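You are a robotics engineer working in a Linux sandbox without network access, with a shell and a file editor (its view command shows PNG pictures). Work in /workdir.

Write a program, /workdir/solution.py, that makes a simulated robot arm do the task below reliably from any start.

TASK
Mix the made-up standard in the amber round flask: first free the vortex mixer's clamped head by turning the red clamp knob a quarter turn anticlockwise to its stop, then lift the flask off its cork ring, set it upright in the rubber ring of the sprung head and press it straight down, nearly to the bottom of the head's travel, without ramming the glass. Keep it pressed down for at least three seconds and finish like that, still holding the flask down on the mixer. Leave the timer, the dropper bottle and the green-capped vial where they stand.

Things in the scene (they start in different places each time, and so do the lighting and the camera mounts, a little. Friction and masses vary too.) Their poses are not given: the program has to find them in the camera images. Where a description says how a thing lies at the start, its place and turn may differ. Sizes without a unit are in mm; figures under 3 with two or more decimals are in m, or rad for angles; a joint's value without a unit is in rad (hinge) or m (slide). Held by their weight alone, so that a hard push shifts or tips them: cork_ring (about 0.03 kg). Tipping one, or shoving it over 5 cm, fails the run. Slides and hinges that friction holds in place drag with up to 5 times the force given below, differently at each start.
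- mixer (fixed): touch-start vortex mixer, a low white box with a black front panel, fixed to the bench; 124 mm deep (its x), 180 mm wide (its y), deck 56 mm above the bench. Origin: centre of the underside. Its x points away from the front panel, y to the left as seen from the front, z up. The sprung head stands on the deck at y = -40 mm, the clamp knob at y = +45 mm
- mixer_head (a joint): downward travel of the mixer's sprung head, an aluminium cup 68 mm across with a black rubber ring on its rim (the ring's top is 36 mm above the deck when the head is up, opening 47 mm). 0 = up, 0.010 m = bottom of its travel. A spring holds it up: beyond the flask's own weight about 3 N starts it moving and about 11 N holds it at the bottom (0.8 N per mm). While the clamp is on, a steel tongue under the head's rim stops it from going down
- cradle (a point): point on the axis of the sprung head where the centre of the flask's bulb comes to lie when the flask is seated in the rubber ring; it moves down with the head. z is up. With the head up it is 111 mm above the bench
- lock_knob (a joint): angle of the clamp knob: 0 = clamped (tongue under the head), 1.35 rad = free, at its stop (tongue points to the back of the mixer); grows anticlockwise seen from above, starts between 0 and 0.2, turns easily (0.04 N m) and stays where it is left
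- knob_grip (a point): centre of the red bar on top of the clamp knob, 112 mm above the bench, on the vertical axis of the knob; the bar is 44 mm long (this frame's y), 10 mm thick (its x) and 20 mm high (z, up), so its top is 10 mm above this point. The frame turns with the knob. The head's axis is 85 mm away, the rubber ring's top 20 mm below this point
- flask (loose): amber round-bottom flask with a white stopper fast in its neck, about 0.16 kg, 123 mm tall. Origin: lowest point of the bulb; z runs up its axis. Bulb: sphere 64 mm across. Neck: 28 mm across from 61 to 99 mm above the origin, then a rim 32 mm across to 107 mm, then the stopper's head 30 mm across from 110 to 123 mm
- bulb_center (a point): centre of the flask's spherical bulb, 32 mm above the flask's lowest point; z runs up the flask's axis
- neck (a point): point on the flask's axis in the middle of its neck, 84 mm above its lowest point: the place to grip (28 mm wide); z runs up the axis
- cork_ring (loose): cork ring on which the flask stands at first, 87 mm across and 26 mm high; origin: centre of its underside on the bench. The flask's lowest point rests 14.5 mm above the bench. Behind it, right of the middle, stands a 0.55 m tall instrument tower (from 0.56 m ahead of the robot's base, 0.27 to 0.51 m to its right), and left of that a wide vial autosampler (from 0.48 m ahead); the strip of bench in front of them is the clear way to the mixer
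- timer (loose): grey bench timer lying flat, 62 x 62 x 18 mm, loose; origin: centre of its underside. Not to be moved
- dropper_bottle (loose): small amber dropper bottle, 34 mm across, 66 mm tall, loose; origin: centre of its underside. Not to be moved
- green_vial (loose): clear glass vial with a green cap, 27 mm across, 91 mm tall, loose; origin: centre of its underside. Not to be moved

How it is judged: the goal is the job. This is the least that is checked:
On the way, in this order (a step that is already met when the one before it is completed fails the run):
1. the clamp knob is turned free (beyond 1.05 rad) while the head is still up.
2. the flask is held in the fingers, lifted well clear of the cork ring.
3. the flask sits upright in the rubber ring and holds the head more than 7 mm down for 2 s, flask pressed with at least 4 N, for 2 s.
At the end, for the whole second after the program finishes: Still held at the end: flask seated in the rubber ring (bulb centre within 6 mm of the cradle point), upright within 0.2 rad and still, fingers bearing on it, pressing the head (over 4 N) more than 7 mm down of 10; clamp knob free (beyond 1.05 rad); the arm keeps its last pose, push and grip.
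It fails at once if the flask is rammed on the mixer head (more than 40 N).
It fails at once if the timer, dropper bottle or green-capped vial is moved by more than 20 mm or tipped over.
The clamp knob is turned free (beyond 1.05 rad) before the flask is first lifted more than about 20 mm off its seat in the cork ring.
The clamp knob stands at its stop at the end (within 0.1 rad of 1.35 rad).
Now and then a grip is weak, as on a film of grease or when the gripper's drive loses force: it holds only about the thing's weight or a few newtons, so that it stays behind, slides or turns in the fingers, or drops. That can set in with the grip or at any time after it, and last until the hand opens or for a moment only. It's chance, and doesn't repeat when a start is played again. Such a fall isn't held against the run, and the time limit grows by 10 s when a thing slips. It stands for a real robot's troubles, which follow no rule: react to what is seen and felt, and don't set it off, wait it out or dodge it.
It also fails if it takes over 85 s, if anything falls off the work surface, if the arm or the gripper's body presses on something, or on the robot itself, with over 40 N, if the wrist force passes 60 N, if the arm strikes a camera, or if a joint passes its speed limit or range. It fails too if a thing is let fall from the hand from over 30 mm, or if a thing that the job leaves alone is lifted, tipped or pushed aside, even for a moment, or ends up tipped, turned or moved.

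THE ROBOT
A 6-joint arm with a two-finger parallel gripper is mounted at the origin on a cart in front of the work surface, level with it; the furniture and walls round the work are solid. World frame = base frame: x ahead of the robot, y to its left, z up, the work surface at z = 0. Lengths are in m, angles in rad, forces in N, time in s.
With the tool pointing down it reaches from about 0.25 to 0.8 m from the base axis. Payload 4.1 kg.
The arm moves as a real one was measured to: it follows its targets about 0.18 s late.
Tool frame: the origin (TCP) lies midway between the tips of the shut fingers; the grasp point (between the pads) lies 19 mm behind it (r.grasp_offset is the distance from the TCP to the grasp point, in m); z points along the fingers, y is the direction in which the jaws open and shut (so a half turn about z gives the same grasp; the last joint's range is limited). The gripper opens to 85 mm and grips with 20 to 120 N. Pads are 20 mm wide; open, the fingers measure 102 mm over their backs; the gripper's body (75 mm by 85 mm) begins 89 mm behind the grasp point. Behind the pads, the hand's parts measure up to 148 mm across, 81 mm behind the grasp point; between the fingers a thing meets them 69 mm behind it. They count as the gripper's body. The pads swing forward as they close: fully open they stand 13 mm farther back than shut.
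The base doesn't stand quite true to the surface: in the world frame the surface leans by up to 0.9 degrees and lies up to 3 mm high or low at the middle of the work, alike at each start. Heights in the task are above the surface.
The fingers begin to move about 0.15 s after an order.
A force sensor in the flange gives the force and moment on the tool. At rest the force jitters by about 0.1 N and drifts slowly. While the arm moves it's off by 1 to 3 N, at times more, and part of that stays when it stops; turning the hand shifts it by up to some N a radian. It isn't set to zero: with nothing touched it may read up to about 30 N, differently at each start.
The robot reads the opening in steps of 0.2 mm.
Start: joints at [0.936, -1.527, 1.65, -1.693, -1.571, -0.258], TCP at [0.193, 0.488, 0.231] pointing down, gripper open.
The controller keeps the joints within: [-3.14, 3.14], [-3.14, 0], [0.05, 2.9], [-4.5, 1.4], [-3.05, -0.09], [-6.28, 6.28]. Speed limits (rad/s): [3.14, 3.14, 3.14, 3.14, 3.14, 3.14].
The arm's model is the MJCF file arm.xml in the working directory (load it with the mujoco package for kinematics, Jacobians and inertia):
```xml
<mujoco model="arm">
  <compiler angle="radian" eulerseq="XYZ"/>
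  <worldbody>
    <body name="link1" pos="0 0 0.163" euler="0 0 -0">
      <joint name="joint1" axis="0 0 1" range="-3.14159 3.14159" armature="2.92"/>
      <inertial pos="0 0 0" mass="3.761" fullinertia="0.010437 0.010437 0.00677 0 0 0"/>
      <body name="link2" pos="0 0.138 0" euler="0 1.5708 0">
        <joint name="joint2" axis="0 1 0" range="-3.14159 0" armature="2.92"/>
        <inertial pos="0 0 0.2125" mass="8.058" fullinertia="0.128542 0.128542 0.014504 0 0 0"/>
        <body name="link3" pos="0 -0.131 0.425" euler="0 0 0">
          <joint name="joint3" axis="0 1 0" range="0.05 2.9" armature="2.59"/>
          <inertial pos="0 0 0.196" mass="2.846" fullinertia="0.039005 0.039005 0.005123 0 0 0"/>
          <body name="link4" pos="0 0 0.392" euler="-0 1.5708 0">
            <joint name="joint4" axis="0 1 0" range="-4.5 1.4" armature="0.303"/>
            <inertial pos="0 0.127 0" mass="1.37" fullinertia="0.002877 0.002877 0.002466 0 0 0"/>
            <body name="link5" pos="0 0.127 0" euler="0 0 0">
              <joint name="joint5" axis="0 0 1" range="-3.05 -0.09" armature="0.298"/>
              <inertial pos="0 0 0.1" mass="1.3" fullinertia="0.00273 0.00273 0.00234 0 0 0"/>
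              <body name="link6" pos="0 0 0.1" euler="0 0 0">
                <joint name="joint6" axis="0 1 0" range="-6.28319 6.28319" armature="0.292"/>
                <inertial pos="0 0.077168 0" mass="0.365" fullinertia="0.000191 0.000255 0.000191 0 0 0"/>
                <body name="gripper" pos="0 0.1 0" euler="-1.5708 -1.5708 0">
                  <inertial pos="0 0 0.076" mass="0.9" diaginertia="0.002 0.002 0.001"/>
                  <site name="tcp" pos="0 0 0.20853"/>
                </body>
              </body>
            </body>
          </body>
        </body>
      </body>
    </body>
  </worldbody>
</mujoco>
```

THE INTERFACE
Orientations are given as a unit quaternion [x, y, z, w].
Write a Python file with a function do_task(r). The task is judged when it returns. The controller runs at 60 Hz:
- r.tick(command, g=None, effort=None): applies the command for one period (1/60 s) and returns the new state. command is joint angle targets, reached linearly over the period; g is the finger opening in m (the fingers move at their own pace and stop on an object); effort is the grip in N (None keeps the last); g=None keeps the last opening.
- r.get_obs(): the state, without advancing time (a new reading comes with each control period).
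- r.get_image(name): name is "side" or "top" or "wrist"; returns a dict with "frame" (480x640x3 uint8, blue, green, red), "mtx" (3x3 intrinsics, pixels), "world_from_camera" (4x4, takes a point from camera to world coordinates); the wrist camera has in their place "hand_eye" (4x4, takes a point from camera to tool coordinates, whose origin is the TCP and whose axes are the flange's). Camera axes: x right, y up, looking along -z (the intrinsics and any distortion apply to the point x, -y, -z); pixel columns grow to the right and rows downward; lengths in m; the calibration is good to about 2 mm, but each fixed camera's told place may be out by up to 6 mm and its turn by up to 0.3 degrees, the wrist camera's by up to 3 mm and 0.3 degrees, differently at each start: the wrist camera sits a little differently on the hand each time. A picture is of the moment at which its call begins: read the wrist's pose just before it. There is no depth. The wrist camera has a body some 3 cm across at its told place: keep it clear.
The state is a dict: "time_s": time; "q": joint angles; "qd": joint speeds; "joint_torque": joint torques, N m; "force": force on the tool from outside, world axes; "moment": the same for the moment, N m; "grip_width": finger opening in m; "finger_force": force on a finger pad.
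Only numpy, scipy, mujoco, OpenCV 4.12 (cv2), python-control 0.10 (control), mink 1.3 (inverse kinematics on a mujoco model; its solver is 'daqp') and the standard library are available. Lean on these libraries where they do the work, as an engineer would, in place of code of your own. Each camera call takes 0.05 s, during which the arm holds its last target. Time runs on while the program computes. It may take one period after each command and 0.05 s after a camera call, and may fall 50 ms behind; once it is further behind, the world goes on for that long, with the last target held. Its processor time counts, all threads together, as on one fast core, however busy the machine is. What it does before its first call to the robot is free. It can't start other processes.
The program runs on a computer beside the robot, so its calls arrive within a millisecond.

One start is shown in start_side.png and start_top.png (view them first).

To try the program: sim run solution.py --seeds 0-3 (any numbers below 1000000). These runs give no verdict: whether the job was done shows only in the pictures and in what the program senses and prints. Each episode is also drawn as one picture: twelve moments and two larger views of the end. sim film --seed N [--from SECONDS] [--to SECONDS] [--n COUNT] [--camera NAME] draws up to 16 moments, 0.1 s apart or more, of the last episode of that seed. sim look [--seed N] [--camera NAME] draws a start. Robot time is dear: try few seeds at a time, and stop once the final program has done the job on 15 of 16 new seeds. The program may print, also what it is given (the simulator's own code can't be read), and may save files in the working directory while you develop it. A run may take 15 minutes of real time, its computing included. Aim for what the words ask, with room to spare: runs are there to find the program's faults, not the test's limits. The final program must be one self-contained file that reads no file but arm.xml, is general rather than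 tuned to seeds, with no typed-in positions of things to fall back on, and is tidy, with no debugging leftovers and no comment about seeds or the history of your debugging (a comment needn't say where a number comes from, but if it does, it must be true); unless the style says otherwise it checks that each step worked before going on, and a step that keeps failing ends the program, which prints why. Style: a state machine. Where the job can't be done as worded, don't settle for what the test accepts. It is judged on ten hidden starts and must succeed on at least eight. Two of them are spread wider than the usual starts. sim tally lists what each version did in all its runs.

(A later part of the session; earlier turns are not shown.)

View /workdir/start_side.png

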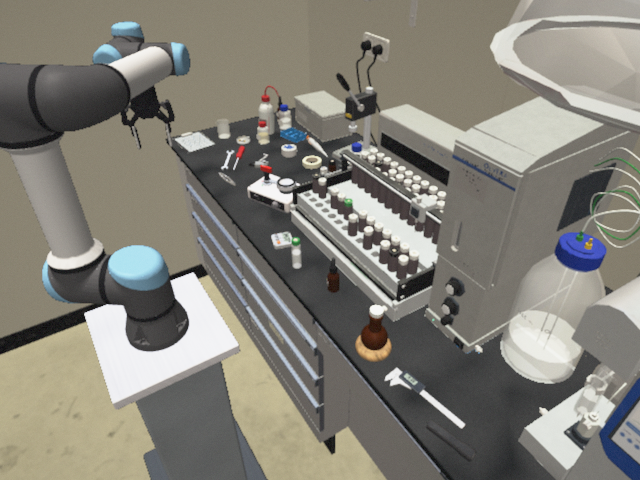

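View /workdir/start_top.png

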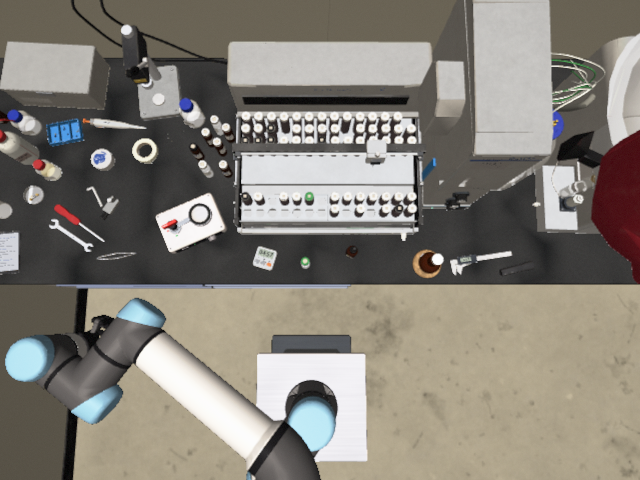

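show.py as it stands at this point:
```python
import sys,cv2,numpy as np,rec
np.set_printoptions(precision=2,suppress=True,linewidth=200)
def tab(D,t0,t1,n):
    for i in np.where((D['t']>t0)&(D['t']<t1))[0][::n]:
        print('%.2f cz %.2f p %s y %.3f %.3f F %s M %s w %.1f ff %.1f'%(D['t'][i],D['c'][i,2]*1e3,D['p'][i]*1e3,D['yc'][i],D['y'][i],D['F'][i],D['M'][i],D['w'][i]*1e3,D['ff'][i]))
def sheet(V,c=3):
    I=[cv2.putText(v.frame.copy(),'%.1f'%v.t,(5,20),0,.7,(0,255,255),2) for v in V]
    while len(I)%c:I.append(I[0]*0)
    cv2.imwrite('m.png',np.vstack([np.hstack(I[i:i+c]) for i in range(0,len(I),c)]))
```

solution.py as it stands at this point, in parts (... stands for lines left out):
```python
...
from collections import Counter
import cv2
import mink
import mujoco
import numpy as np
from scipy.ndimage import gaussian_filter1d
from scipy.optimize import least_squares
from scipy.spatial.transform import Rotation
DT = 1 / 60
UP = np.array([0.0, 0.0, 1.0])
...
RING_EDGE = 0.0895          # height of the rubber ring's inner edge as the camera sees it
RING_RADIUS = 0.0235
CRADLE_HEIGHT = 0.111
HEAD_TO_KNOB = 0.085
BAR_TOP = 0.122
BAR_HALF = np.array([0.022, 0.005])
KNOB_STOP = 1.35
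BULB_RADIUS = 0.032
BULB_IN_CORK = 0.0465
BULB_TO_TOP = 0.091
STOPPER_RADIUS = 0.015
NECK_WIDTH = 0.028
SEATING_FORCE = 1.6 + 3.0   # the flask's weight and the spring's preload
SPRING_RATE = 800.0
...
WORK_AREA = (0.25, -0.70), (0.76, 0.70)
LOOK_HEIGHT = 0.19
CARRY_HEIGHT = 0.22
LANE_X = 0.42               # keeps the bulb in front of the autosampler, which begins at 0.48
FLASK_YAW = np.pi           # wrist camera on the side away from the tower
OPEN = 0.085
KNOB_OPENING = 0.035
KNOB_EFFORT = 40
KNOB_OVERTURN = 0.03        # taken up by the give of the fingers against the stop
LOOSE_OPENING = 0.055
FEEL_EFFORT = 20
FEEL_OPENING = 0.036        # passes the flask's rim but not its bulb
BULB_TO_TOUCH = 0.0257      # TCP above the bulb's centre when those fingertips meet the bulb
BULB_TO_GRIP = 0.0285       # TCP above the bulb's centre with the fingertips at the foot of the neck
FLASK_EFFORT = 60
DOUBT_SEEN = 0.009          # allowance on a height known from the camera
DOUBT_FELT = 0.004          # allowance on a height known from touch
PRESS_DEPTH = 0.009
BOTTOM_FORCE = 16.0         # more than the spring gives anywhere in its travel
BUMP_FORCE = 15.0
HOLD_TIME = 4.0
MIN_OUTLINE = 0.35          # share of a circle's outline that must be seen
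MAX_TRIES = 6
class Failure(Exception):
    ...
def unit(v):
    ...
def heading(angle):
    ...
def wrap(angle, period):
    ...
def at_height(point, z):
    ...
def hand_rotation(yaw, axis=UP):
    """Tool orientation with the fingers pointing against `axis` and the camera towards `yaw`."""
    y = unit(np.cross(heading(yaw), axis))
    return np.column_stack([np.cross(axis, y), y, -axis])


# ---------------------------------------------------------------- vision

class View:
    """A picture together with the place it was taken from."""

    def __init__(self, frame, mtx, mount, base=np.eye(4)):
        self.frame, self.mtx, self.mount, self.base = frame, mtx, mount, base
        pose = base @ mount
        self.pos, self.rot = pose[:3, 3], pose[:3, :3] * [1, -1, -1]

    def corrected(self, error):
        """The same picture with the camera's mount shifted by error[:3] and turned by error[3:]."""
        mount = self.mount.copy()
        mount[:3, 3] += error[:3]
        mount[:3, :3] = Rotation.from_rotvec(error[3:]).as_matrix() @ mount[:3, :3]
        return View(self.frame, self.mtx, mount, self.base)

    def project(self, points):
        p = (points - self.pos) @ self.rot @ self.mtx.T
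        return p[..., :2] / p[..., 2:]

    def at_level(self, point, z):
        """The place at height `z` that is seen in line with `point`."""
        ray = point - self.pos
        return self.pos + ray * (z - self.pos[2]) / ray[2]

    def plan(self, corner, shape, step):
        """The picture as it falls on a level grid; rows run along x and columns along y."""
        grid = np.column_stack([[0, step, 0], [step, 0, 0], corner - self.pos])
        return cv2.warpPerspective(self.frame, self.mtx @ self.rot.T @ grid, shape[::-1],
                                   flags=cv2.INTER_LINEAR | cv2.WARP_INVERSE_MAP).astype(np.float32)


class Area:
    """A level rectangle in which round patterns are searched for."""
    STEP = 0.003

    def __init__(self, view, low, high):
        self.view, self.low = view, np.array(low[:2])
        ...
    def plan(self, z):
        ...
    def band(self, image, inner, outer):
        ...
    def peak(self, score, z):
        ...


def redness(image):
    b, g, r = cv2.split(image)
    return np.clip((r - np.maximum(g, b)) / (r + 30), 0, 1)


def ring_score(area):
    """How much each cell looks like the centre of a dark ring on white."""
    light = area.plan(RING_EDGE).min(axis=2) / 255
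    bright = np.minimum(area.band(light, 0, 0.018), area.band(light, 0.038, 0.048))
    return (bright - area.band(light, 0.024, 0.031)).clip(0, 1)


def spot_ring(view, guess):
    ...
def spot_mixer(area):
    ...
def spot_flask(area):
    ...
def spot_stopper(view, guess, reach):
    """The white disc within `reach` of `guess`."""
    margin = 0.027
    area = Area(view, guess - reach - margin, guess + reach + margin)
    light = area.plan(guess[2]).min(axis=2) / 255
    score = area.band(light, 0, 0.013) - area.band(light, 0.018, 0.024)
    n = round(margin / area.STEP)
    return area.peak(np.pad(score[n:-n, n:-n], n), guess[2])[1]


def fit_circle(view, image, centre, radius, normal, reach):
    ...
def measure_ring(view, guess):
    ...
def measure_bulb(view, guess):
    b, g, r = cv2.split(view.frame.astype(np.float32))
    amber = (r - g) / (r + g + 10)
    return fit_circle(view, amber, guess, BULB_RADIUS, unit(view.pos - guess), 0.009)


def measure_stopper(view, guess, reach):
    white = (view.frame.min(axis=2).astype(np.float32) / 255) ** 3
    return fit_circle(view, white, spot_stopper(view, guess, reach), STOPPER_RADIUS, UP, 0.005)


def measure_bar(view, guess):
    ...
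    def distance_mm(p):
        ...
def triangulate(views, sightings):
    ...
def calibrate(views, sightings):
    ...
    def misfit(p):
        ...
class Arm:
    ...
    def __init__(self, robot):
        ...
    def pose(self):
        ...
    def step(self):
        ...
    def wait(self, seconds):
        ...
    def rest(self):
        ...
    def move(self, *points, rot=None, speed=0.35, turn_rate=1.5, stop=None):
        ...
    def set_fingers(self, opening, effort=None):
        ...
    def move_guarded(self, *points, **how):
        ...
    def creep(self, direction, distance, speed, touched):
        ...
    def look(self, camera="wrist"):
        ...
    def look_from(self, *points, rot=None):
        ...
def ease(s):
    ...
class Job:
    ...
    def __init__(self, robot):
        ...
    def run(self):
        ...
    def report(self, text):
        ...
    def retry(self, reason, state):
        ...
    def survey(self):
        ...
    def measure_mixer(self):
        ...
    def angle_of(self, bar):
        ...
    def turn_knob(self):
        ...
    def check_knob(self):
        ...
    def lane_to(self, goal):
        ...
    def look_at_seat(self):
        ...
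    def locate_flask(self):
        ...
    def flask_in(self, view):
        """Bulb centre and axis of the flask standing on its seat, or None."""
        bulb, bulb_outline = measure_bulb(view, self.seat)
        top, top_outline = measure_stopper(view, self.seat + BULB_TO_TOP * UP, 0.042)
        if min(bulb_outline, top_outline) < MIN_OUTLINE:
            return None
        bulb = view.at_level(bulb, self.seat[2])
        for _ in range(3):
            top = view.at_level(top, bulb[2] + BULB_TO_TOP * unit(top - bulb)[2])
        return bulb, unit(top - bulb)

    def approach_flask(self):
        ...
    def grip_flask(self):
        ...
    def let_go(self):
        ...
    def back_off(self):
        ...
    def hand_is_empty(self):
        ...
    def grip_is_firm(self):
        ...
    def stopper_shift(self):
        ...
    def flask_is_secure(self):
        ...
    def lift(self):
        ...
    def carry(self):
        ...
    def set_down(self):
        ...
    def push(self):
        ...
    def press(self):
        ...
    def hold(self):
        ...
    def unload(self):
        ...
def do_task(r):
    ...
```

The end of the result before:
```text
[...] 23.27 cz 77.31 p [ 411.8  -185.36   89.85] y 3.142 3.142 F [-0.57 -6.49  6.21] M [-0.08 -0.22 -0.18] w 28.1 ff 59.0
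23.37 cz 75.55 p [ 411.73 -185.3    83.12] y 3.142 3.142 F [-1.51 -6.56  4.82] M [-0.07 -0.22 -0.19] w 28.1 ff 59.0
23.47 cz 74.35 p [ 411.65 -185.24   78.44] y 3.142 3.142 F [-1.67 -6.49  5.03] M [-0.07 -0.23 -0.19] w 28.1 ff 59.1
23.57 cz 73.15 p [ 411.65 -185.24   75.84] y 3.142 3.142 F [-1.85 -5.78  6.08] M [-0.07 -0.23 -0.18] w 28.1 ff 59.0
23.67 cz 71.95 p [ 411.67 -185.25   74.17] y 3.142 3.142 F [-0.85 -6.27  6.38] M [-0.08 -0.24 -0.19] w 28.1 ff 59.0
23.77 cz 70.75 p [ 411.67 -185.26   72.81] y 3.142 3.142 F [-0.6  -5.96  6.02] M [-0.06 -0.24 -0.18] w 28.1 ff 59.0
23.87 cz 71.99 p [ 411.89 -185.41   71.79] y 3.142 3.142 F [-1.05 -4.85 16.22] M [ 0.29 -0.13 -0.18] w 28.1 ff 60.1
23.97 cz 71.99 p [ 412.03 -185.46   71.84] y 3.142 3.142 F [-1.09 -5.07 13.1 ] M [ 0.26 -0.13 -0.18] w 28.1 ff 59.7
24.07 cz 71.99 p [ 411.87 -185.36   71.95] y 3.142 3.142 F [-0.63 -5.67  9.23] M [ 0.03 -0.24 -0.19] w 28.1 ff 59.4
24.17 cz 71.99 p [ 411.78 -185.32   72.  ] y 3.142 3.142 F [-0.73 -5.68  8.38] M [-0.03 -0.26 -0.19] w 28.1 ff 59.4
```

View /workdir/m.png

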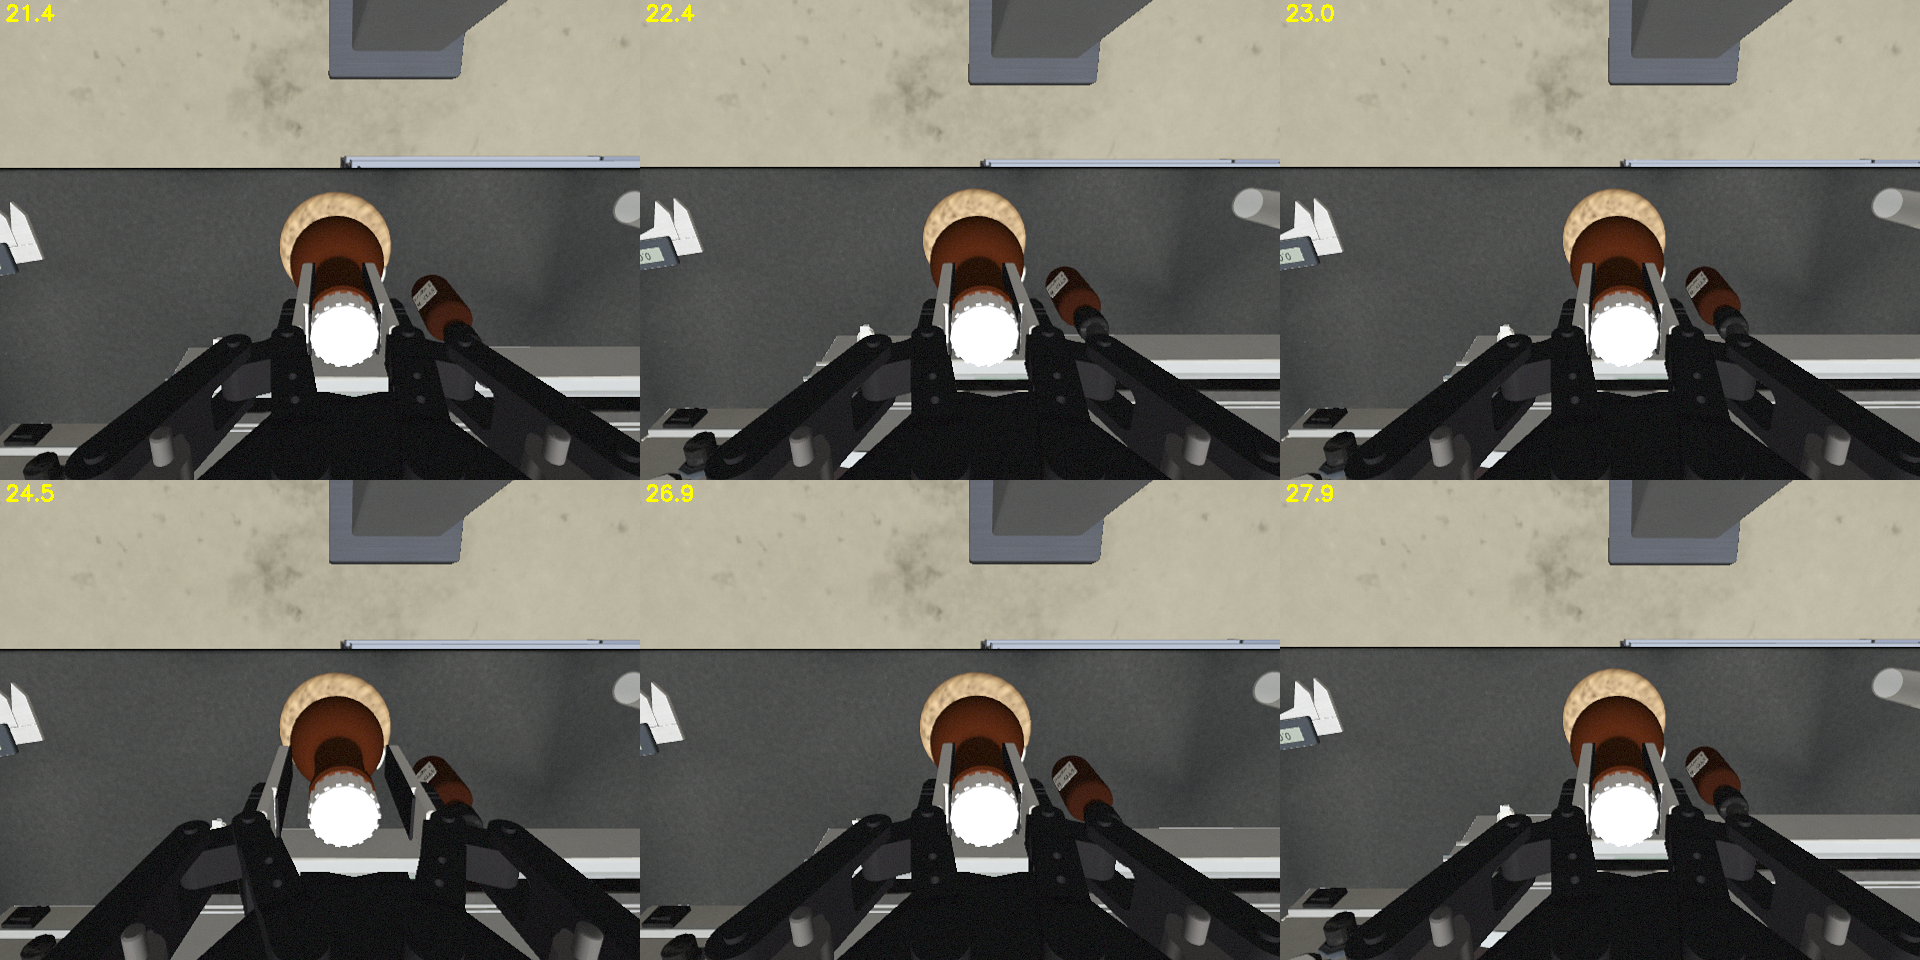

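```bash
cd /workdir; cat > ev.py <<'E'
from show import *
import solution as S,glob,lib,pickle,os
lib.View=S.View
if not os.path.exists('inhand.pkl'):
    A={}
    for f in sorted(glob.glob('d/r_*')):
        D,V=rec.load(f)
        A[f]=[v for v in V[1:] if v.t>14 and abs(np.interp(v.t,D['t'],D['w'])-.028)<.0005 and v.base[2,3]>0]
    pickle.dump(A,open('inhand.pkl','wb'))
for f,V in pickle.load(open('inhand.pkl','rb')).items():
    R=[]
    for v in V:
        g=(v.base@[0,0,-.0625,1])[:3]
        c,q=S.measure_stopper(v,g,.009); R.append(np.r_[(c-g)[:2]*1e3,q])
    if R:
        R=np.array(R); print(f,len(R),'spread',np.ptp(R[:,:2],axis=0),'q',R[:,2].min().round(2),R[:,2].max().round(2), R[:3].ravel())
E
python ev.py
```

```text
d/r_41341.pkl 2 spread [0.01 0.  ] q 0.74 0.76 [-3.16  0.7   0.76 -3.17  0.69  0.74]
d/r_41700.pkl 15 spread [1.35 0.05] q 0.72 0.78 [ 0.94 -0.92  0.76  0.95 -0.91  0.73  0.29 -0.9   0.74]
d/r_42811.pkl 14 spread [1.54 0.02] q 0.7 0.81 [1.81 0.82 0.72 1.73 0.81 0.7  0.37 0.83 0.8 ]
d/r_43983.pkl 12 spread [0.15 0.08] q 0.74 0.83 [0.7  0.83 0.74 0.68 0.85 0.81 0.65 0.86 0.77]
d/r_46836.pkl 14 spread [0.97 0.05] q 0.77 0.87 [ 0.67 -2.52  0.77 -0.15 -2.5   0.81 -0.24 -2.49  0.79]
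d/r_47805.pkl 13 spread [1.83 0.02] q 0.7 0.8 [ 0.36  0.02  0.77 -1.46  0.03  0.78 -1.44  0.02  0.7 ]
d/r_49265.pkl 16 spread [1.2  0.05] q 0.72 0.81 [1.36 1.21 0.73 0.32 1.18 0.73 0.17 1.2  0.76]
d/r_50731.pkl 12 spread [0.15 0.05] q 0.7 0.81 [1.75 0.74 0.7  1.82 0.72 0.77 1.82 0.69 0.77]
d/r_52327.pkl 12 spread [0.09 0.06] q 0.73 0.8 [1.39 0.53 0.79 1.35 0.5  0.79 1.36 0.51 0.73]
d/r_55257.pkl 12 spread [0.15 0.04] q 0.73 0.84 [ 0.58 -1.93  0.73  0.56 -1.93  0.81  0.58 -1.91  0.79]
d/r_66196.pkl 15 spread [0.2  0.05] q 0.77 0.86 [-3.03 -2.22  0.81 -3.09 -2.21  0.77 -3.08 -2.2   0.78]
d/r_66201.pkl 12 spread [0.17 0.04] q 0.71 0.82 [-0.74  0.16  0.71 -0.78  0.16  0.76 -0.7   0.17  0.74]
d/r_66428.pkl 5 spread [0.09 0.02] q 0.78 0.8 [ 0.77 -1.92  0.79  0.77 -1.91  0.8   0.74 -1.89  0.8 ]
d/r_67207.pkl 8 spread [1.36 0.04] q 0.71 0.8 [ 0.75 -0.67  0.72  0.27 -0.66  0.76  0.31 -0.65  0.71]
d/r_67642.pkl 12 spread [0.18 0.05] q 0.74 0.81 [0.45 0.28 0.81 0.37 0.28 0.77 0.4  0.28 0.74]
d/r_67686.pkl 13 spread [2.56 0.19] q 0.7 0.76 [ 0.42  1.65  0.76 -0.84  1.65  0.7  -0.91  1.67  0.74]
d/r_68357.pkl 12 spread [0.19 0.04] q 0.7 0.8 [-2.93 -0.05  0.74 -2.74 -0.07  0.73 -2.76 -0.02  0.8 ]
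d/r_68773.pkl 12 spread [0.13 0.03] q 0.74 0.83 [0.04 0.42 0.83 0.   0.43 0.74 0.06 0.43 0.81]
d/r_72752.pkl 12 spread [0.13 0.04] q 0.71 0.77 [1.32 0.14 0.77 1.2  0.12 0.71 1.25 0.15 0.74]
```

```bash
cd /workdir; cat > ev2.py <<'E'
from show import *
import solution as S,pickle
rng=np.random.default_rng(0); bad=0;n=0
for f,V in pickle.load(open('inhand.pkl','rb')).items():
  for v in V[::4]:
    g=(v.base@[0,0,-.0625,1])[:3]; c0,_=S.measure_stopper(v,g,.009)
    for reach in (.006,.009,.042)*3:
        gg=c0+np.r_[rng.uniform(-1,1,2)*reach*.4,0]
        c,q=S.measure_stopper(v,gg,reach); n+=1
        if np.linalg.norm(c-c0)>.0007 or q<.5:
            bad+=1
            if bad<25: print(f,round(v.t,1),reach,(gg-c0)*1e3,(S.spot_stopper(v,gg,reach)-c0)*1e3,(c-c0)*1e3,q)
print(bad,n)
E
python ev2.py
```

```text
0 540
```

```bash
cd /workdir; cat > ev3.py <<'E'
from show import *
import solution as S,pickle
rng=np.random.default_rng(0); bad=0
V=pickle.load(open('inhand.pkl','rb'))['d/r_66196.pkl']; v=V[1]; print(v.t)
for i in range(400):
    g=(v.base@[0,0,-.0625+rng.uniform(-.004,.004),1])[:3]; c0=v.at_level(S.measure_stopper(V[1],(v.base@[0,0,-.0625,1])[:3],.009)[0],g[2])
    gg=c0+np.r_[rng.uniform(-1,1,2)*.001,0]
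    c,q=S.measure_stopper(v,gg,.009)
    if np.linalg.norm(c-c0)>.0007 or q<.5:
        bad+=1
        if bad<15: print((gg-c0)*1e3,(S.spot_stopper(v,gg,.009)-c0)*1e3,(c-c0)*1e3,q)
print(bad)
E
python ev3.py
```

```text
22.3833
[-0.23  0.99  0.  ] [5.77 0.99 0.  ] [ 2.39 -0.24  0.  ] 0.4666666666666667
[0.37 0.3  0.  ] [6.37 0.3  0.  ] [7.6  0.34 0.  ] 0.5111111111111111
[ 0.05 -0.38  0.  ] [ 6.05 -0.38  0.  ] [ 2.4  -0.32  0.  ] 0.4444444444444444
[-0.55  0.25  0.  ] [5.45 0.25 0.  ] [ 7.42 -0.08  0.  ] 0.5222222222222223
[-0.7 -0.1  0. ] [ 5.3 -0.1  0. ] [2.33 0.11 0.  ] 0.43333333333333335
[-0.4   0.34  0.  ] [5.6  0.34 0.  ] [ 2.36 -0.01  0.  ] 0.4888888888888889
[-0.08  0.52  0.  ] [5.92 0.52 0.  ] [ 7.6  -0.26  0.  ] 0.5222222222222223
[-0.77  0.46  0.  ] [5.23 0.46 0.  ] [ 7.39 -0.06  0.  ] 0.5
[-0.04 -0.54  0.  ] [ 5.96 -0.54  0.  ] [ 7.36 -0.32  0.  ] 0.5222222222222223
[-0.11  0.86  0.  ] [5.89 0.86 0.  ] [ 2.36 -0.14  0.  ] 0.43333333333333335
[0.03 0.86 0.  ] [6.03 0.86 0.  ] [7.28 0.42 0.  ] 0.5111111111111111
[ 0.12 -0.42  0.  ] [ 6.12 -0.42  0.  ] [7.41 0.04 0.  ] 0.5222222222222223
[-0.26  0.11  0.  ] [5.74 0.11 0.  ] [ 7.5  -0.33  0.  ] 0.5
[ 0.02 -0.31  0.  ] [ 6.02 -0.31  0.  ] [ 7.47 -0.28  0.  ] 0.5111111111111111
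98
```

```bash
cd /workdir; python - <<'E'
s=open('solution.py').read()
def rep(a,b):
    global s
    assert s.count(a)==1,a
    s=s.replace(a,b)
rep('''    STEP = 0.003

    def __init__(self, view, low, high):
        self.view, self.low = view, np.array(low[:2])''','''
    def __init__(self, view, low, high, step=0.003):
        self.view, self.low, self.step = view, np.array(low[:2]), step''')
s=s.replace('.STEP','.step')
rep('''    margin = 0.027
    area = Area(view, guess - reach - margin, guess + reach + margin)
    light = area.plan(guess[2]).min(axis=2) / 255
    score = area.band(light, 0, 0.013) - area.band(light, 0.018, 0.024)
''','''    margin = 0.021
    area = Area(view, guess - reach - margin, guess + reach + margin, step=0.001)
    white = whiteness(area.plan(guess[2]))
    inside = np.minimum(area.band(white, 0, 0.011), area.band(white, 0.011, 0.014))
    score = inside - area.band(white, 0.016, 0.019)
''')
rep('''    white = (view.frame.min(axis=2).astype(np.float32) / 255) ** 3
''','''    white = whiteness(view.frame.astype(np.float32))
''')
rep('''def ring_score''','''def whiteness(image):
    b, g, r = cv2.split(image / 255)
    return np.minimum(np.minimum(b, g), r) ** 3


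def ring_score''')
rep("STOPPER_RADIUS, UP, 0.005)","STOPPER_RADIUS, UP, 0.004)")
open('solution.py','w').write(s)
E
python ev3.py; python ev2.py; cat > ev4.py <<'E'
from show import *
import solution as S,glob,lib,time
lib.View=S.View
rng=np.random.default_rng(0)
for f in sorted(glob.glob('d/r_*')):
    D,V=rec.load(f)
    a=S.Area(V[0],*S.WORK_AREA); sc,b=S.spot_flask(a); sm=S.spot_mixer(a)[0]
    W=[v for v in V[1:] if v.base[1,3]<0 and np.interp(v.t,D['t'],D['w'])>.05]
    out=[]
    for v in W:
        g=b+S.UP*.091; c0,q=S.measure_stopper(v,g,.024); c1,q1=S.measure_stopper(v,g+np.r_[rng.uniform(-.02,.02,2),0],.042)
        out.append('%.0f %.2f %.1f b%.2f|'%(np.linalg.norm(c0-g)*1e3,q,np.linalg.norm(c1-c0)*1e3,S.measure_bulb(v,S.at_height(c0,.044))[1]))
    print(f,'%.2f %.2f'%(sm,sc),*out)
E
python ev4.py
```

```text
22.3833
0
0 540
d/r_41341.pkl 0.30 0.22 4 0.68 0.1 b0.83| 4 0.82 0.0 b0.80| 4 0.78 0.2 b0.86|
d/r_41700.pkl 0.28 0.24 4 0.69 0.0 b0.81| 4 0.66 0.0 b0.84| 4 0.73 0.0 b0.81| 3 0.73 0.0 b0.81|
d/r_42811.pkl 0.31 0.23 7 0.70 0.0 b0.58| 7 0.69 0.1 b0.61| 7 0.70 0.1 b0.58| 7 0.69 0.0 b0.73|
d/r_43983.pkl 0.27 0.17 7 0.69 0.0 b0.82| 7 0.74 0.0 b0.81| 8 0.74 0.1 b0.81|
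d/r_46836.pkl 0.23 0.19 8 0.66 0.0 b0.61| 8 0.67 0.0 b0.41| 8 0.71 0.0 b0.58| 8 0.78 0.0 b0.81| 8 0.76 0.0 b0.73|
d/r_47805.pkl 0.29 0.24 6 0.57 0.0 b0.71| 6 0.62 0.0 b0.71| 6 0.63 0.0 b0.74| 6 0.62 0.0 b0.77|
d/r_49265.pkl 0.25 0.16 4 0.64 0.0 b0.73| 4 0.66 0.1 b0.76| 4 0.62 0.0 b0.78| 7 0.70 0.0 b0.79|
d/r_50731.pkl 0.31 0.20 6 0.71 0.1 b0.73| 5 0.66 0.0 b0.83| 5 0.73 0.0 b0.77|
d/r_52327.pkl 0.29 0.22 7 0.66 0.0 b0.66| 6 0.71 0.0 b0.80| 6 0.77 0.0 b0.80|
d/r_55257.pkl 0.25 0.22 5 0.68 0.0 b0.78| 6 0.68 0.0 b0.72| 6 0.73 0.0 b0.76|
d/r_66196.pkl 0.27 0.18 9 0.71 0.0 b0.78| 10 0.76 0.0 b0.82| 10 0.74 0.0 b0.82| 10 0.72 0.0 b0.79|
d/r_66201.pkl 0.21 0.21 9 0.79 0.0 b0.71| 10 0.61 0.0 b0.69| 10 0.66 0.0 b0.68|
d/r_66428.pkl 0.31 0.24 9 0.68 0.1 b0.66| 10 0.67 0.0 b0.54|
d/r_67207.pkl 0.31 0.21 4 0.76 0.1 b0.79| 4 0.77 0.0 b0.79| 4 0.79 0.3 b0.87| 4 0.71 0.0 b0.80| 4 0.78 0.1 b0.81| 2 0.78 0.1 b0.82| 2 0.79 0.0 b0.81|
d/r_67642.pkl 0.27 0.19 8 0.63 0.1 b0.76| 7 0.72 0.0 b0.76| 7 0.74 0.1 b0.74|
d/r_67686.pkl 0.27 0.21 13 0.74 0.0 b0.61| 13 0.66 0.0 b0.48| 13 0.70 0.0 b0.53| 13 0.70 0.1 b0.78|
d/r_68357.pkl 0.30 0.22 4 0.64 0.2 b0.73| 6 0.68 0.0 b0.70| 6 0.61 0.0 b0.70|
d/r_68773.pkl 0.29 0.24 7 0.87 0.1 b0.78| 6 0.74 0.0 b0.81| 6 0.76 0.0 b0.82|
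d/r_72752.pkl 0.27 0.12 8 0.76 0.0 b0.58| 8 0.64 0.0 b0.60| 8 0.70 0.6 b0.59|
```

```bash
cd /workdir; cat > ev5.py <<'E'
from show import *
import solution as S,glob,lib
lib.View=S.View
T=[]
for f in ['46836','67686','72752','66428']:
    D,V=rec.load(f'd/r_{f}.pkl')
    a=S.Area(V[0],*S.WORK_AREA); sc,b=S.spot_flask(a)
    v=[v for v in V[1:] if v.base[1,3]<0 and np.interp(v.t,D['t'],D['w'])>.05][1]
    c0,q=S.measure_stopper(v,b+S.UP*.091,.024); c,q=S.measure_bulb(v,S.at_height(c0,.044))
    x,y=v.project(c).astype(int); B,G,R=cv2.split(v.frame.astype(np.float32))
    am=(R-G)/(R+G+10); am2=(R-1.6*G)
    row=[v.frame,cv2.cvtColor(np.clip(am*600,0,255).astype(np.uint8),8),cv2.cvtColor(np.clip(am2*2+128,0,255).astype(np.uint8),8)]
    row=[cv2.resize(i[y-55:y+55,x-55:x+55],None,fx=4,fy=4) for i in row]
    p=(v.project(c)-[x-55,y-55]+.5)*4; cv2.circle(row[0],tuple(p.astype(int).tolist()),int(4*.032/np.linalg.norm(v.pos-c)*v.mtx[0,0]),(0,255,0),1)
    T.append(np.vstack(row))
cv2.imwrite('m.png',np.hstack(T))
E
python ev5.py
```

View /workdir/m.png

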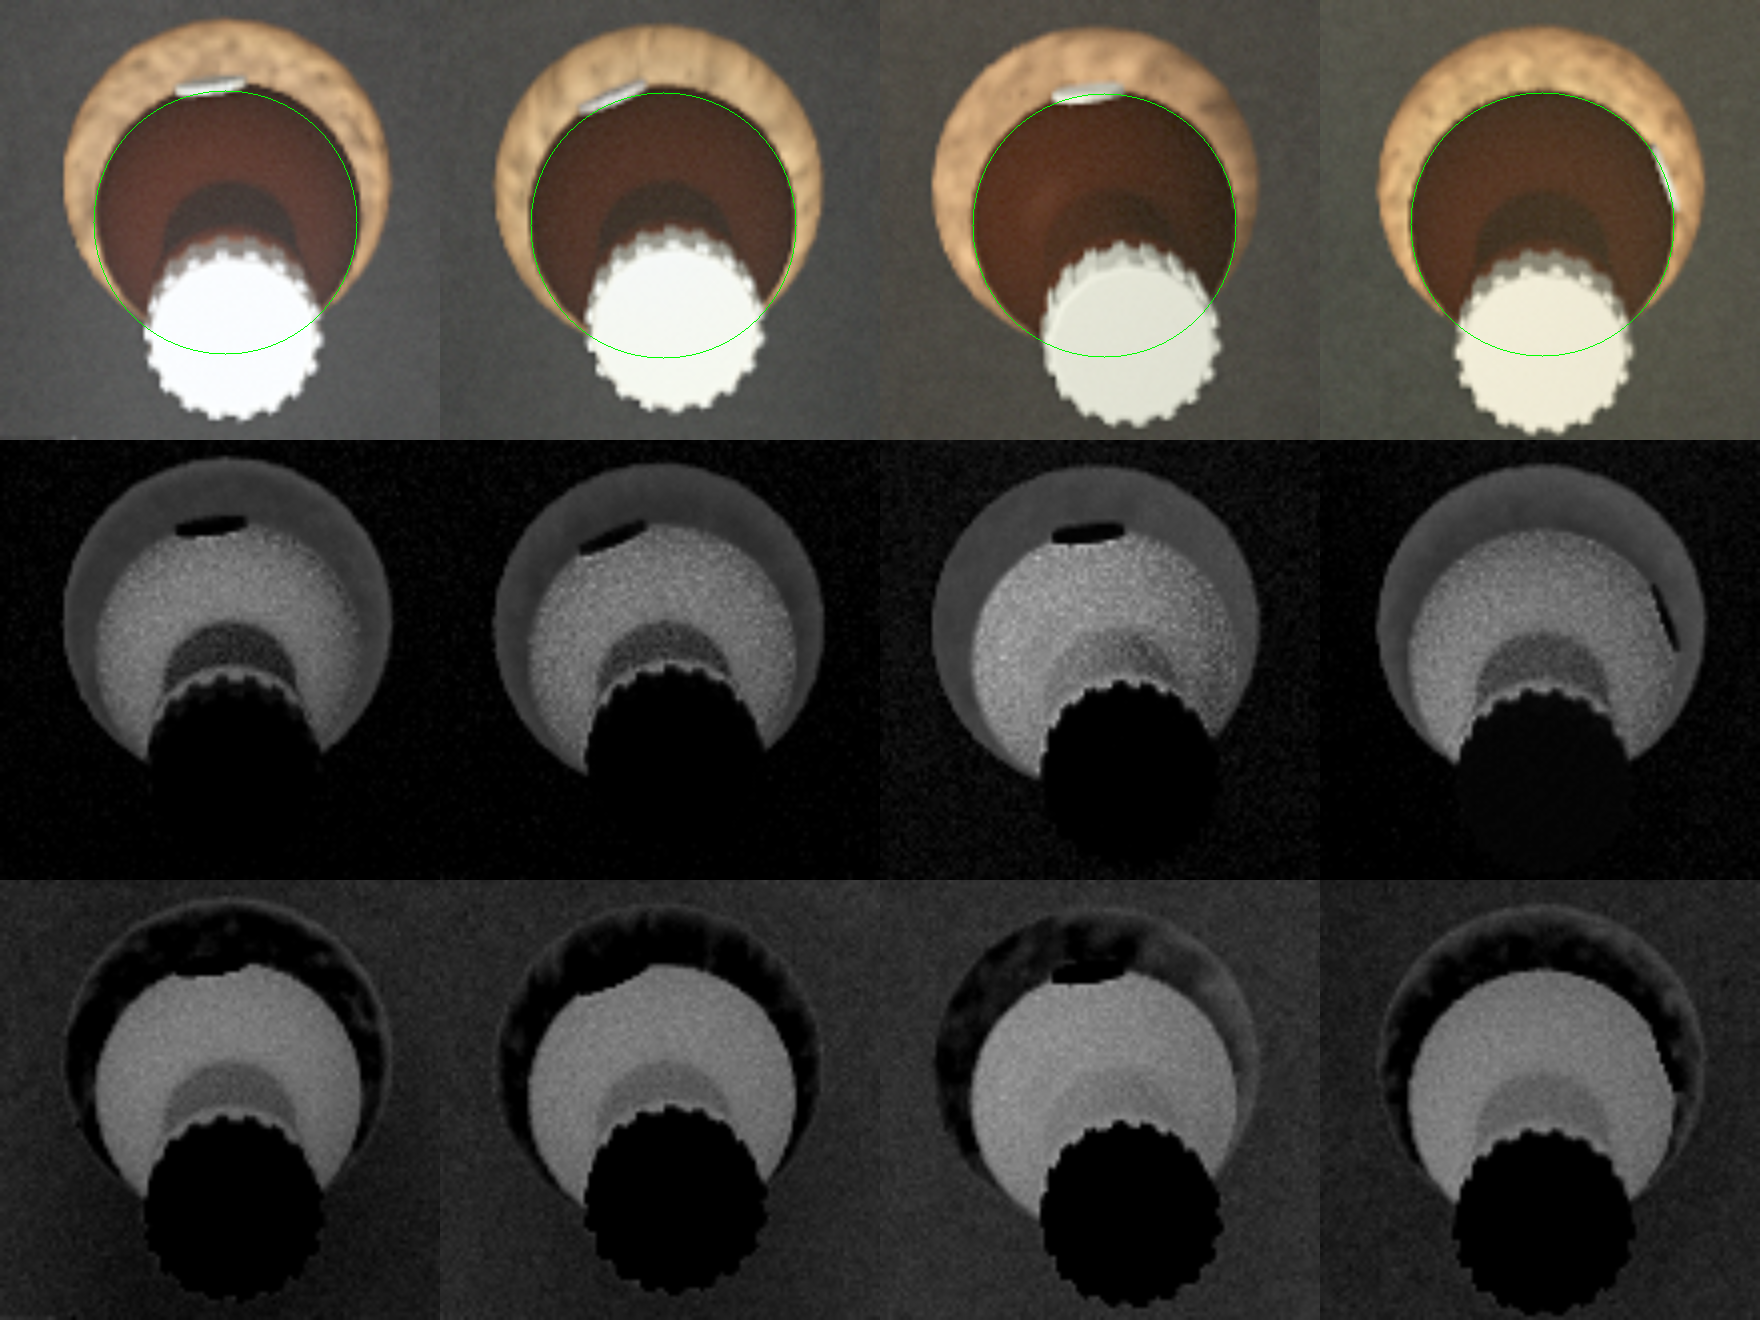

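```bash
cd /workdir; python - <<'E'
s=open('solution.py').read()
def rep(a,b):
    global s
    assert s.count(a)==1,a
    s=s.replace(a,b)
rep("amber = (r - g) / (r + g + 10)","amber = r - 1.6 * g")
rep("""        bulb, bulb_outline = measure_bulb(view, self.seat)
""","""        bulb, bulb_outline = (self.cradle(), 1.0) if self.on_mixer else measure_bulb(view, self.seat)
""")
rep("""        bulb = view.at_level(bulb, self.seat[2])
""","""        bulb = at_height(bulb, self.seat[2]) if self.on_mixer else view.at_level(bulb, self.seat[2])
""")
i=s.index("        bulb, bulb_outline = (self.cr");j=s.index("        for _ in range(3):\n            top")
s=s[:i]+'''        top, outline = measure_stopper(view, self.seat + BULB_TO_TOP * UP, 0.042)
        if outline < MIN_OUTLINE:
            return None
        if self.on_mixer:
            bulb = at_height(self.ring, self.seat[2])
        else:
            bulb, outline = measure_bulb(view, self.seat)
            if outline < MIN_OUTLINE:
                return None
            bulb = view.at_level(bulb, self.seat[2])
'''+s[j:]
open('solution.py','w').write(s)
E
python ev4.py; sed -n '/^class Job/,$p' solution.py
```

```text
d/r_41341.pkl 0.30 0.22 4 0.68 0.1 b0.84| 4 0.82 0.0 b0.86| 4 0.78 0.2 b0.88|
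d/r_41700.pkl 0.28 0.24 4 0.69 0.0 b0.84| 4 0.66 0.0 b0.83| 4 0.73 0.0 b0.83| 3 0.73 0.0 b0.83|
d/r_42811.pkl 0.31 0.23 7 0.70 0.0 b0.82| 7 0.69 0.1 b0.78| 7 0.70 0.1 b0.72| 7 0.69 0.0 b0.78|
d/r_43983.pkl 0.27 0.17 7 0.69 0.0 b0.83| 7 0.74 0.0 b0.86| 8 0.74 0.1 b0.87|
d/r_46836.pkl 0.23 0.19 8 0.66 0.0 b0.76| 8 0.67 0.0 b0.74| 8 0.71 0.0 b0.78| 8 0.78 0.0 b0.79| 8 0.76 0.0 b0.78|
d/r_47805.pkl 0.29 0.24 6 0.57 0.0 b0.77| 6 0.62 0.0 b0.74| 6 0.63 0.0 b0.76| 6 0.62 0.0 b0.77|
d/r_49265.pkl 0.25 0.16 4 0.64 0.0 b0.81| 4 0.66 0.1 b0.76| 4 0.62 0.0 b0.77| 7 0.70 0.0 b0.78|
d/r_50731.pkl 0.31 0.20 6 0.71 0.1 b0.72| 5 0.66 0.0 b0.86| 5 0.73 0.0 b0.83|
d/r_52327.pkl 0.29 0.22 7 0.66 0.0 b0.74| 6 0.71 0.0 b0.82| 6 0.77 0.0 b0.87|
d/r_55257.pkl 0.25 0.22 5 0.68 0.0 b0.80| 6 0.68 0.0 b0.74| 6 0.73 0.0 b0.76|
d/r_66196.pkl 0.27 0.18 9 0.71 0.0 b0.79| 10 0.76 0.0 b0.80| 10 0.74 0.0 b0.86| 10 0.72 0.0 b0.78|
d/r_66201.pkl 0.21 0.21 9 0.79 0.0 b0.77| 10 0.61 0.0 b0.69| 10 0.66 0.0 b0.70|
d/r_66428.pkl 0.31 0.24 9 0.68 0.1 b0.76| 10 0.67 0.0 b0.77|
d/r_67207.pkl 0.31 0.21 4 0.76 0.1 b0.83| 4 0.77 0.0 b0.83| 4 0.79 0.3 b0.86| 4 0.71 0.0 b0.84| 4 0.78 0.1 b0.86| 2 0.78 0.1 b0.83| 2 0.79 0.0 b0.82|
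d/r_67642.pkl 0.27 0.19 8 0.63 0.1 b0.78| 7 0.72 0.0 b0.71| 7 0.74 0.1 b0.73|
d/r_67686.pkl 0.27 0.21 13 0.74 0.0 b0.74| 13 0.66 0.0 b0.71| 13 0.70 0.0 b0.74| 13 0.70 0.1 b0.77|
d/r_68357.pkl 0.30 0.22 4 0.64 0.2 b0.83| 6 0.68 0.0 b0.77| 6 0.61 0.0 b0.77|
d/r_68773.pkl 0.29 0.24 7 0.87 0.1 b0.84| 6 0.74 0.0 b0.87| 6 0.76 0.0 b0.86|
d/r_72752.pkl 0.27 0.12 8 0.76 0.0 b0.73| 8 0.64 0.0 b0.74| 8 0.70 0.6 b0.73|
class Job:
    """The state machine. Each state is a method that returns the next state, or None at the end."""

    def __init__(self, robot):
        self.arm = Arm(robot)
        self.tries = Counter()
        self.ring = None            # centre of the rubber ring's inner edge
        self.bearing = None         # direction from the head to the knob
        self.knob = None            # centre of the top of the red bar
        self.knob_angle = None
        self.seat = None            # bulb centre where the flask stands or last stood
        self.seat_doubt = DOUBT_SEEN
        self.on_mixer = False
        self.stopper_in_hand = None
        self.free_force = None      # vertical force reading with the flask hanging free

    def run(self):
        state = self.survey
        while state:
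            state = state()

    def report(self, text):
        print(f"{self.arm.obs['time_s']:5.1f} s  {text}")

    def retry(self, reason, state):
        """Go on with `state`, unless this trouble keeps coming back."""
        self.tries[reason] += 1
        if self.tries[reason] >= MAX_TRIES:
            raise Failure(f"{reason} ({MAX_TRIES} times)")
        self.report(f"{reason}: trying again")
        return state

    # ---- the mixer and its knob

    def survey(self):
        """Rough places of the mixer and the flask, from the overhead camera."""
        area = Area(self.arm.look("top"), *WORK_AREA)
        mixer_score, self.ring, self.bearing = spot_mixer(area)
        flask_score, self.seat = spot_flask(area)
        if mixer_score < 0.10:
            return self.retry("the mixer is not in the overhead picture", self.survey)
        if flask_score < 0.04:
            return self.retry("the flask is not in the overhead picture", self.survey)
        return self.measure_mixer

    def measure_mixer(self):
        """Three looks at the ring place the head and correct the wrist camera's mount. The first
        is taken from straight above the knob."""
        arm, side = self.arm, self.bearing + 1.6
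        arm.mount_error = np.zeros(6)
        stations = [(self.ring, self.bearing),
                    (self.ring - 0.02 * heading(side), side),
                    (self.ring - 0.02 * heading(side) + 0.07 * heading(self.bearing), side)]
        views, sightings = [], []
        for place, yaw in stations:
            view = arm.look_from(at_height(place, LOOK_HEIGHT), rot=hand_rotation(yaw))
            guess = spot_ring(view, self.ring)
            centre, outline = measure_ring(view, guess)
            if outline < MIN_OUTLINE:
                return self.retry("the rubber ring is not seen", self.measure_mixer)
            views.append(view)
            sightings.append(centre)
        ring, error, misfit = calibrate(views, sightings)
        if misfit > 1.0 or abs(ring[2] - RING_EDGE) > 0.015:
            return self.retry("the looks at the ring disagree", self.measure_mixer)
        self.ring, arm.mount_error = ring, error

        guess = ring + HEAD_TO_KNOB * heading(self.bearing) + (BAR_TOP - RING_EDGE) * UP
        bar = measure_bar(views[0].corrected(error), guess)
        if bar is None or abs(np.linalg.norm((bar[0] - ring)[:2]) - HEAD_TO_KNOB) > 0.003:
            return self.retry("the knob is not seen beside the head", self.measure_mixer)
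        self.knob = bar[0]
        self.bearing += wrap(np.arctan2(*(self.knob - ring)[1::-1]) - self.bearing, 2 * np.pi)
        self.knob_angle = self.angle_of(bar)
        self.report(f"head at {ring[:2].round(4)}, knob at {self.knob_angle:.2f} rad")
        return self.turn_knob

    def angle_of(self, bar):
        return wrap(bar[1] - self.bearing - KNOB_STOP / 2, np.pi) + KNOB_STOP / 2

    def turn_knob(self):
        """Take the bar between the pads and turn it against its stop."""
        arm = self.arm
        arm.opening = KNOB_OPENING
        arm.move(self.knob + 0.025 * UP, rot=hand_rotation(self.bearing + self.knob_angle))
        if not arm.move_guarded(self.knob - 0.0125 * UP, speed=0.06):
            arm.move(at_height(arm.pos, LOOK_HEIGHT))
            arm.opening = OPEN
            return self.retry("the fingers bumped on the way to the knob", self.measure_mixer)
        arm.wait(0.2)
        if 0.003 < arm.set_fingers(0.0, KNOB_EFFORT) < 0.016:
            zero = arm.obs["force"]
            arm.move(arm.pos, rot=hand_rotation(self.bearing + KNOB_STOP + KNOB_OVERTURN), turn_rate=0.9,
                     stop=lambda: np.linalg.norm(arm.obs["force"] - zero) > 2 * BUMP_FORCE)
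            arm.wait(0.35)
        arm.set_fingers(KNOB_OPENING)
        return self.check_knob

    def check_knob(self):
        bar = measure_bar(self.arm.look_from(at_height(self.knob, LOOK_HEIGHT)), self.knob)
        if bar is None:
            return self.retry("the knob is not seen after turning", self.check_knob)
        self.knob_angle = self.angle_of(bar)
        self.report(f"knob at {self.knob_angle:.2f} rad")
        if self.knob_angle < KNOB_STOP - 0.05:
            return self.retry("the knob is short of its stop", self.turn_knob)
        return self.locate_flask

    # ---- the flask

    def lane_to(self, goal):
        """Way-points along the clear strip of bench, ending above `goal`."""
        here = self.arm.pos
        if abs(here[1] - goal[1]) < 0.15:
            return [at_height(goal, CARRY_HEIGHT)]
        return [np.array([LANE_X, here[1], CARRY_HEIGHT]), np.array([LANE_X, goal[1], CARRY_HEIGHT]),
                at_height(goal, CARRY_HEIGHT)]

    def look_at_seat(self):
        return self.arm.look_from(self.seat + (BULB_TO_TOP + 0.035) * UP, rot=hand_rotation(FLASK_YAW))

    def locate_flask(self):
        """Two looks at the stopper give the flask's place and height."""
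        arm = self.arm
        arm.opening = OPEN
        views = [arm.look_from(*self.lane_to(self.seat + [-0.005, 0.07, 0]), rot=hand_rotation(FLASK_YAW)),
                 self.look_at_seat()]
        tops, outlines = zip(*(measure_stopper(view, self.seat + BULB_TO_TOP * UP, 0.024) for view in views))
        bulb = triangulate(views, tops) - BULB_TO_TOP * UP
        if min(outlines) < MIN_OUTLINE or abs(bulb[2] - BULB_IN_CORK) > 0.015:
            return self.retry("the flask's stopper is not seen", self.locate_flask)
        self.seat = bulb
        return self.approach_flask

    def flask_in(self, view):
        """Bulb centre and axis of the flask standing on its seat, or None."""
        top, outline = measure_stopper(view, self.seat + BULB_TO_TOP * UP, 0.042)
        if outline < MIN_OUTLINE:
            return None
        if self.on_mixer:
            bulb = at_height(self.ring, self.seat[2])
        else:
            bulb, outline = measure_bulb(view, self.seat)
            if outline < MIN_OUTLINE:
                return None
            bulb = view.at_level(bulb, self.seat[2])
        for _ in range(3):
            top = view.at_level(top, bulb[2] + BULB_TO_TOP * unit(top - bulb)[2])
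        return bulb, unit(top - bulb)

    def approach_flask(self):
        """Come down along the flask's axis until the fingers stand either side of the neck."""
        arm = self.arm
        arm.opening = OPEN
        flask = self.flask_in(self.look_at_seat())
        if flask is None:
            return self.retry("the flask is not standing on its seat", self.approach_flask)
        self.seat, axis = flask
        self.report(f"flask at {self.seat.round(4)}, leaning {np.arccos(axis[2]):.2f} rad")
        arm.opening = LOOSE_OPENING
        arm.move(self.seat + (BULB_TO_TOP + 0.015) * axis, rot=hand_rotation(FLASK_YAW, axis))
        if not arm.move_guarded(self.seat + (BULB_TO_TOUCH + self.seat_doubt) * axis, speed=0.1):
            return self.retry("the fingers bumped on the way to the neck", self.back_off)
        return self.grip_flask

    def grip_flask(self):
        """Feel for the bulb with the fingertips, then close on the neck just above it, where the
        bulb keeps the flask from sliding up through the fingers when it is pressed."""
        arm, axis = self.arm, -self.arm.rot[:, 2]
        arm.set_fingers(FEEL_OPENING, FEEL_EFFORT)
        zero = arm.wait(0.1)
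        touch = arm.creep(-axis, 0.020, 0.007,
                          lambda: arm.obs["finger_force"] > 0.4 or (arm.obs["force"] - zero) @ axis > 2.5)
        if touch is None:
            return self.retry("the fingertips did not meet the bulb", self.back_off)
        self.seat, self.seat_doubt = touch - BULB_TO_TOUCH * axis, DOUBT_FELT
        arm.move(self.seat + BULB_TO_GRIP * axis)
        arm.wait(0.2)
        arm.set_fingers(0.0, FLASK_EFFORT)
        if not self.grip_is_firm():
            return self.retry("the grip on the neck is not firm", self.let_go)
        view = arm.look()
        top, _ = measure_stopper(view, self.seat + BULB_TO_TOP * axis, 0.006)
        self.stopper_in_hand = np.linalg.solve(view.base, np.r_[top, 1])
        return self.press if self.on_mixer else self.lift

    def let_go(self):
        """Open the hand. If the flask still stands between the fingers, grip it again from here."""
        arm = self.arm
        arm.set_fingers(LOOSE_OPENING)
        flask = self.flask_in(arm.look())
        if flask is None:
            return self.back_off
        bulb, axis = flask
        place = bulb + (BULB_TO_TOUCH + self.seat_doubt) * axis
        if axis @ -arm.rot[:, 2] < np.cos(0.1) or np.linalg.norm((place - arm.pos)[:2]) > 0.005:
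            return self.back_off
        self.seat = bulb
        arm.move(place, rot=hand_rotation(FLASK_YAW, axis), speed=0.1)
        return self.grip_flask

    def back_off(self):
        """Draw the open hand off the flask along the fingers."""
        arm = self.arm
        arm.set_fingers(LOOSE_OPENING)
        rise = self.seat[2] + BULB_TO_TOP + 0.02 - arm.pos[2]
        if rise > 0:
            arm.move(arm.pos - rise * arm.rot[:, 2], speed=0.15)
        return self.approach_flask

    def hand_is_empty(self):
        return self.arm.obs["grip_width"] < NECK_WIDTH / 2

    def grip_is_firm(self):
        obs = self.arm.obs
        return abs(obs["grip_width"] - NECK_WIDTH) < 0.002 and obs["finger_force"] > 0.75 * FLASK_EFFORT

    def stopper_shift(self):
        """How far the stopper seems to have moved in the hand since the hand closed."""
        view = self.arm.look()
        expected = (view.base @ self.stopper_in_hand)[:3]
        top, outline = measure_stopper(view, expected, 0.009)
        return np.linalg.norm(top - expected) if outline > MIN_OUTLINE else np.inf

    def flask_is_secure(self):
        return self.grip_is_firm() and self.stopper_shift() < 0.002

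    def lift(self):
        """Raise the flask just clear of the cork ring and see that it came along."""
        arm = self.arm
        arm.move(self.seat + (BULB_TO_GRIP + 0.022) * UP, rot=hand_rotation(FLASK_YAW), speed=0.05,
                 stop=lambda: not self.grip_is_firm())
        arm.wait(0.25)
        if not self.flask_is_secure():
            return self.retry("the flask slipped on lifting", self.set_down)
        return self.carry

    def carry(self):
        arm = self.arm
        if not arm.move(at_height(arm.pos, CARRY_HEIGHT), stop=lambda: not self.grip_is_firm()):
            return self.retry("the flask slipped on lifting", self.set_down)
        cradle = self.ring + (CRADLE_HEIGHT - RING_EDGE) * UP
        arm.move(*self.lane_to(cradle), speed=0.55, stop=self.hand_is_empty)
        arm.wait(0.2)
        if self.hand_is_empty():
            raise Failure("the flask fell from the hand on the way to the mixer")
        self.seat, self.seat_doubt, self.on_mixer = cradle, DOUBT_SEEN, True
        if not self.flask_is_secure():
            return self.retry("the flask slipped on the way", self.set_down)
        return self.press

    def set_down(self):
        """Lower a slipping flask until its seat bears it, so that it can be gripped afresh."""
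        arm = self.arm
        zero = arm.rest()[2]
        if self.hand_is_empty():
            return self.back_off
        seated = self.seat[2] + BULB_TO_GRIP
        if arm.pos[2] > seated + 0.001:
            sag = min(2 * self.stopper_shift(), BULB_TO_TOP - BULB_TO_GRIP)
            near = seated + self.seat_doubt + sag
            if arm.pos[2] > near:
                arm.move(at_height(arm.pos, near), speed=0.1, stop=lambda: arm.obs["force"][2] - zero > 6.0)
            touch = arm.creep(-UP, arm.pos[2] - seated + self.seat_doubt, 0.012,
                              lambda: arm.obs["force"][2] - zero > 3.5)
            if touch is not None:
                arm.pos = touch
            arm.wait(0.2)
        return self.let_go

    # ---- pressing

    def push(self):
        """Upward force on the flask beyond what is read while it hangs free."""
        return self.arm.obs["force"][2] - self.free_force

    def press(self):
        """Feel for the seat, then drive the head down from there. The travel is measured by the
        arm and must be borne out by the spring's force."""
        arm = self.arm
        above = self.seat + (BULB_TO_GRIP + self.seat_doubt) * UP
        if not arm.move_guarded(above, rot=hand_rotation(FLASK_YAW), speed=0.12):
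            return self.retry("the flask bumped above the ring", self.set_down)
        self.free_force = arm.rest()[2]
        touch = arm.creep(-UP, 0.020, 0.005, lambda: self.push() > SEATING_FORCE - 1.0)
        if touch is None:
            return self.retry("the flask did not meet the ring", self.set_down)
        self.seat, self.seat_doubt = at_height(self.seat, touch[2] - BULB_TO_GRIP), DOUBT_FELT

        push = self.push()
        for _ in range(round(8 / DT)):
            push += 0.2 * (self.push() - push)
            travel = touch[2] - arm.pose()[2, 3]
            sprung = (push - SEATING_FORCE) / SPRING_RATE
            left = max(PRESS_DEPTH - travel, PRESS_DEPTH - 0.0015 - sprung)
            if left < 0.0001 or push > BOTTOM_FORCE or not self.grip_is_firm():
                break
            arm.pos = arm.pos - UP * DT * np.clip(2.5 * left, 0.0005, 0.004)
            arm.step()
        self.report(f"head pressed {1e3 * travel:.1f} mm with {push:.1f} N")
        if not self.flask_is_secure():
            return self.retry("the flask slipped while pressed", self.unload)
        if travel < PRESS_DEPTH - 0.0015 or (left > 0.001 and push <= BOTTOM_FORCE):
            return self.retry("the head did not go down as it should", self.unload)
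        if push > BOTTOM_FORCE:
            arm.move(arm.pos + 0.0015 * UP)
        return self.hold

    def hold(self):
        """Keep the head down, watching the push and the grip."""
        arm = self.arm
        first = arm.rest()[2] - self.free_force
        for _ in range(round(HOLD_TIME / 0.5)):
            push = arm.wait(0.45)[2] - self.free_force
            if push < first - 1.2 or not self.flask_is_secure():
                return self.retry("the flask slipped while held down", self.unload)
        self.report(f"done: held down for {HOLD_TIME:.0f} s, still pressing with {push:.1f} N")
        return None

    def unload(self):
        """Let the head come up before the hand opens."""
        arm = self.arm
        arm.creep(UP, 0.02, 0.012, lambda: self.push() < SEATING_FORCE + 1.0)
        arm.wait(0.2)
        return self.let_go


def do_task(r):
    job = Job(r)
    try:
        job.run()
    except Failure as failure:
        job.report(f"stopped: {failure}")
```

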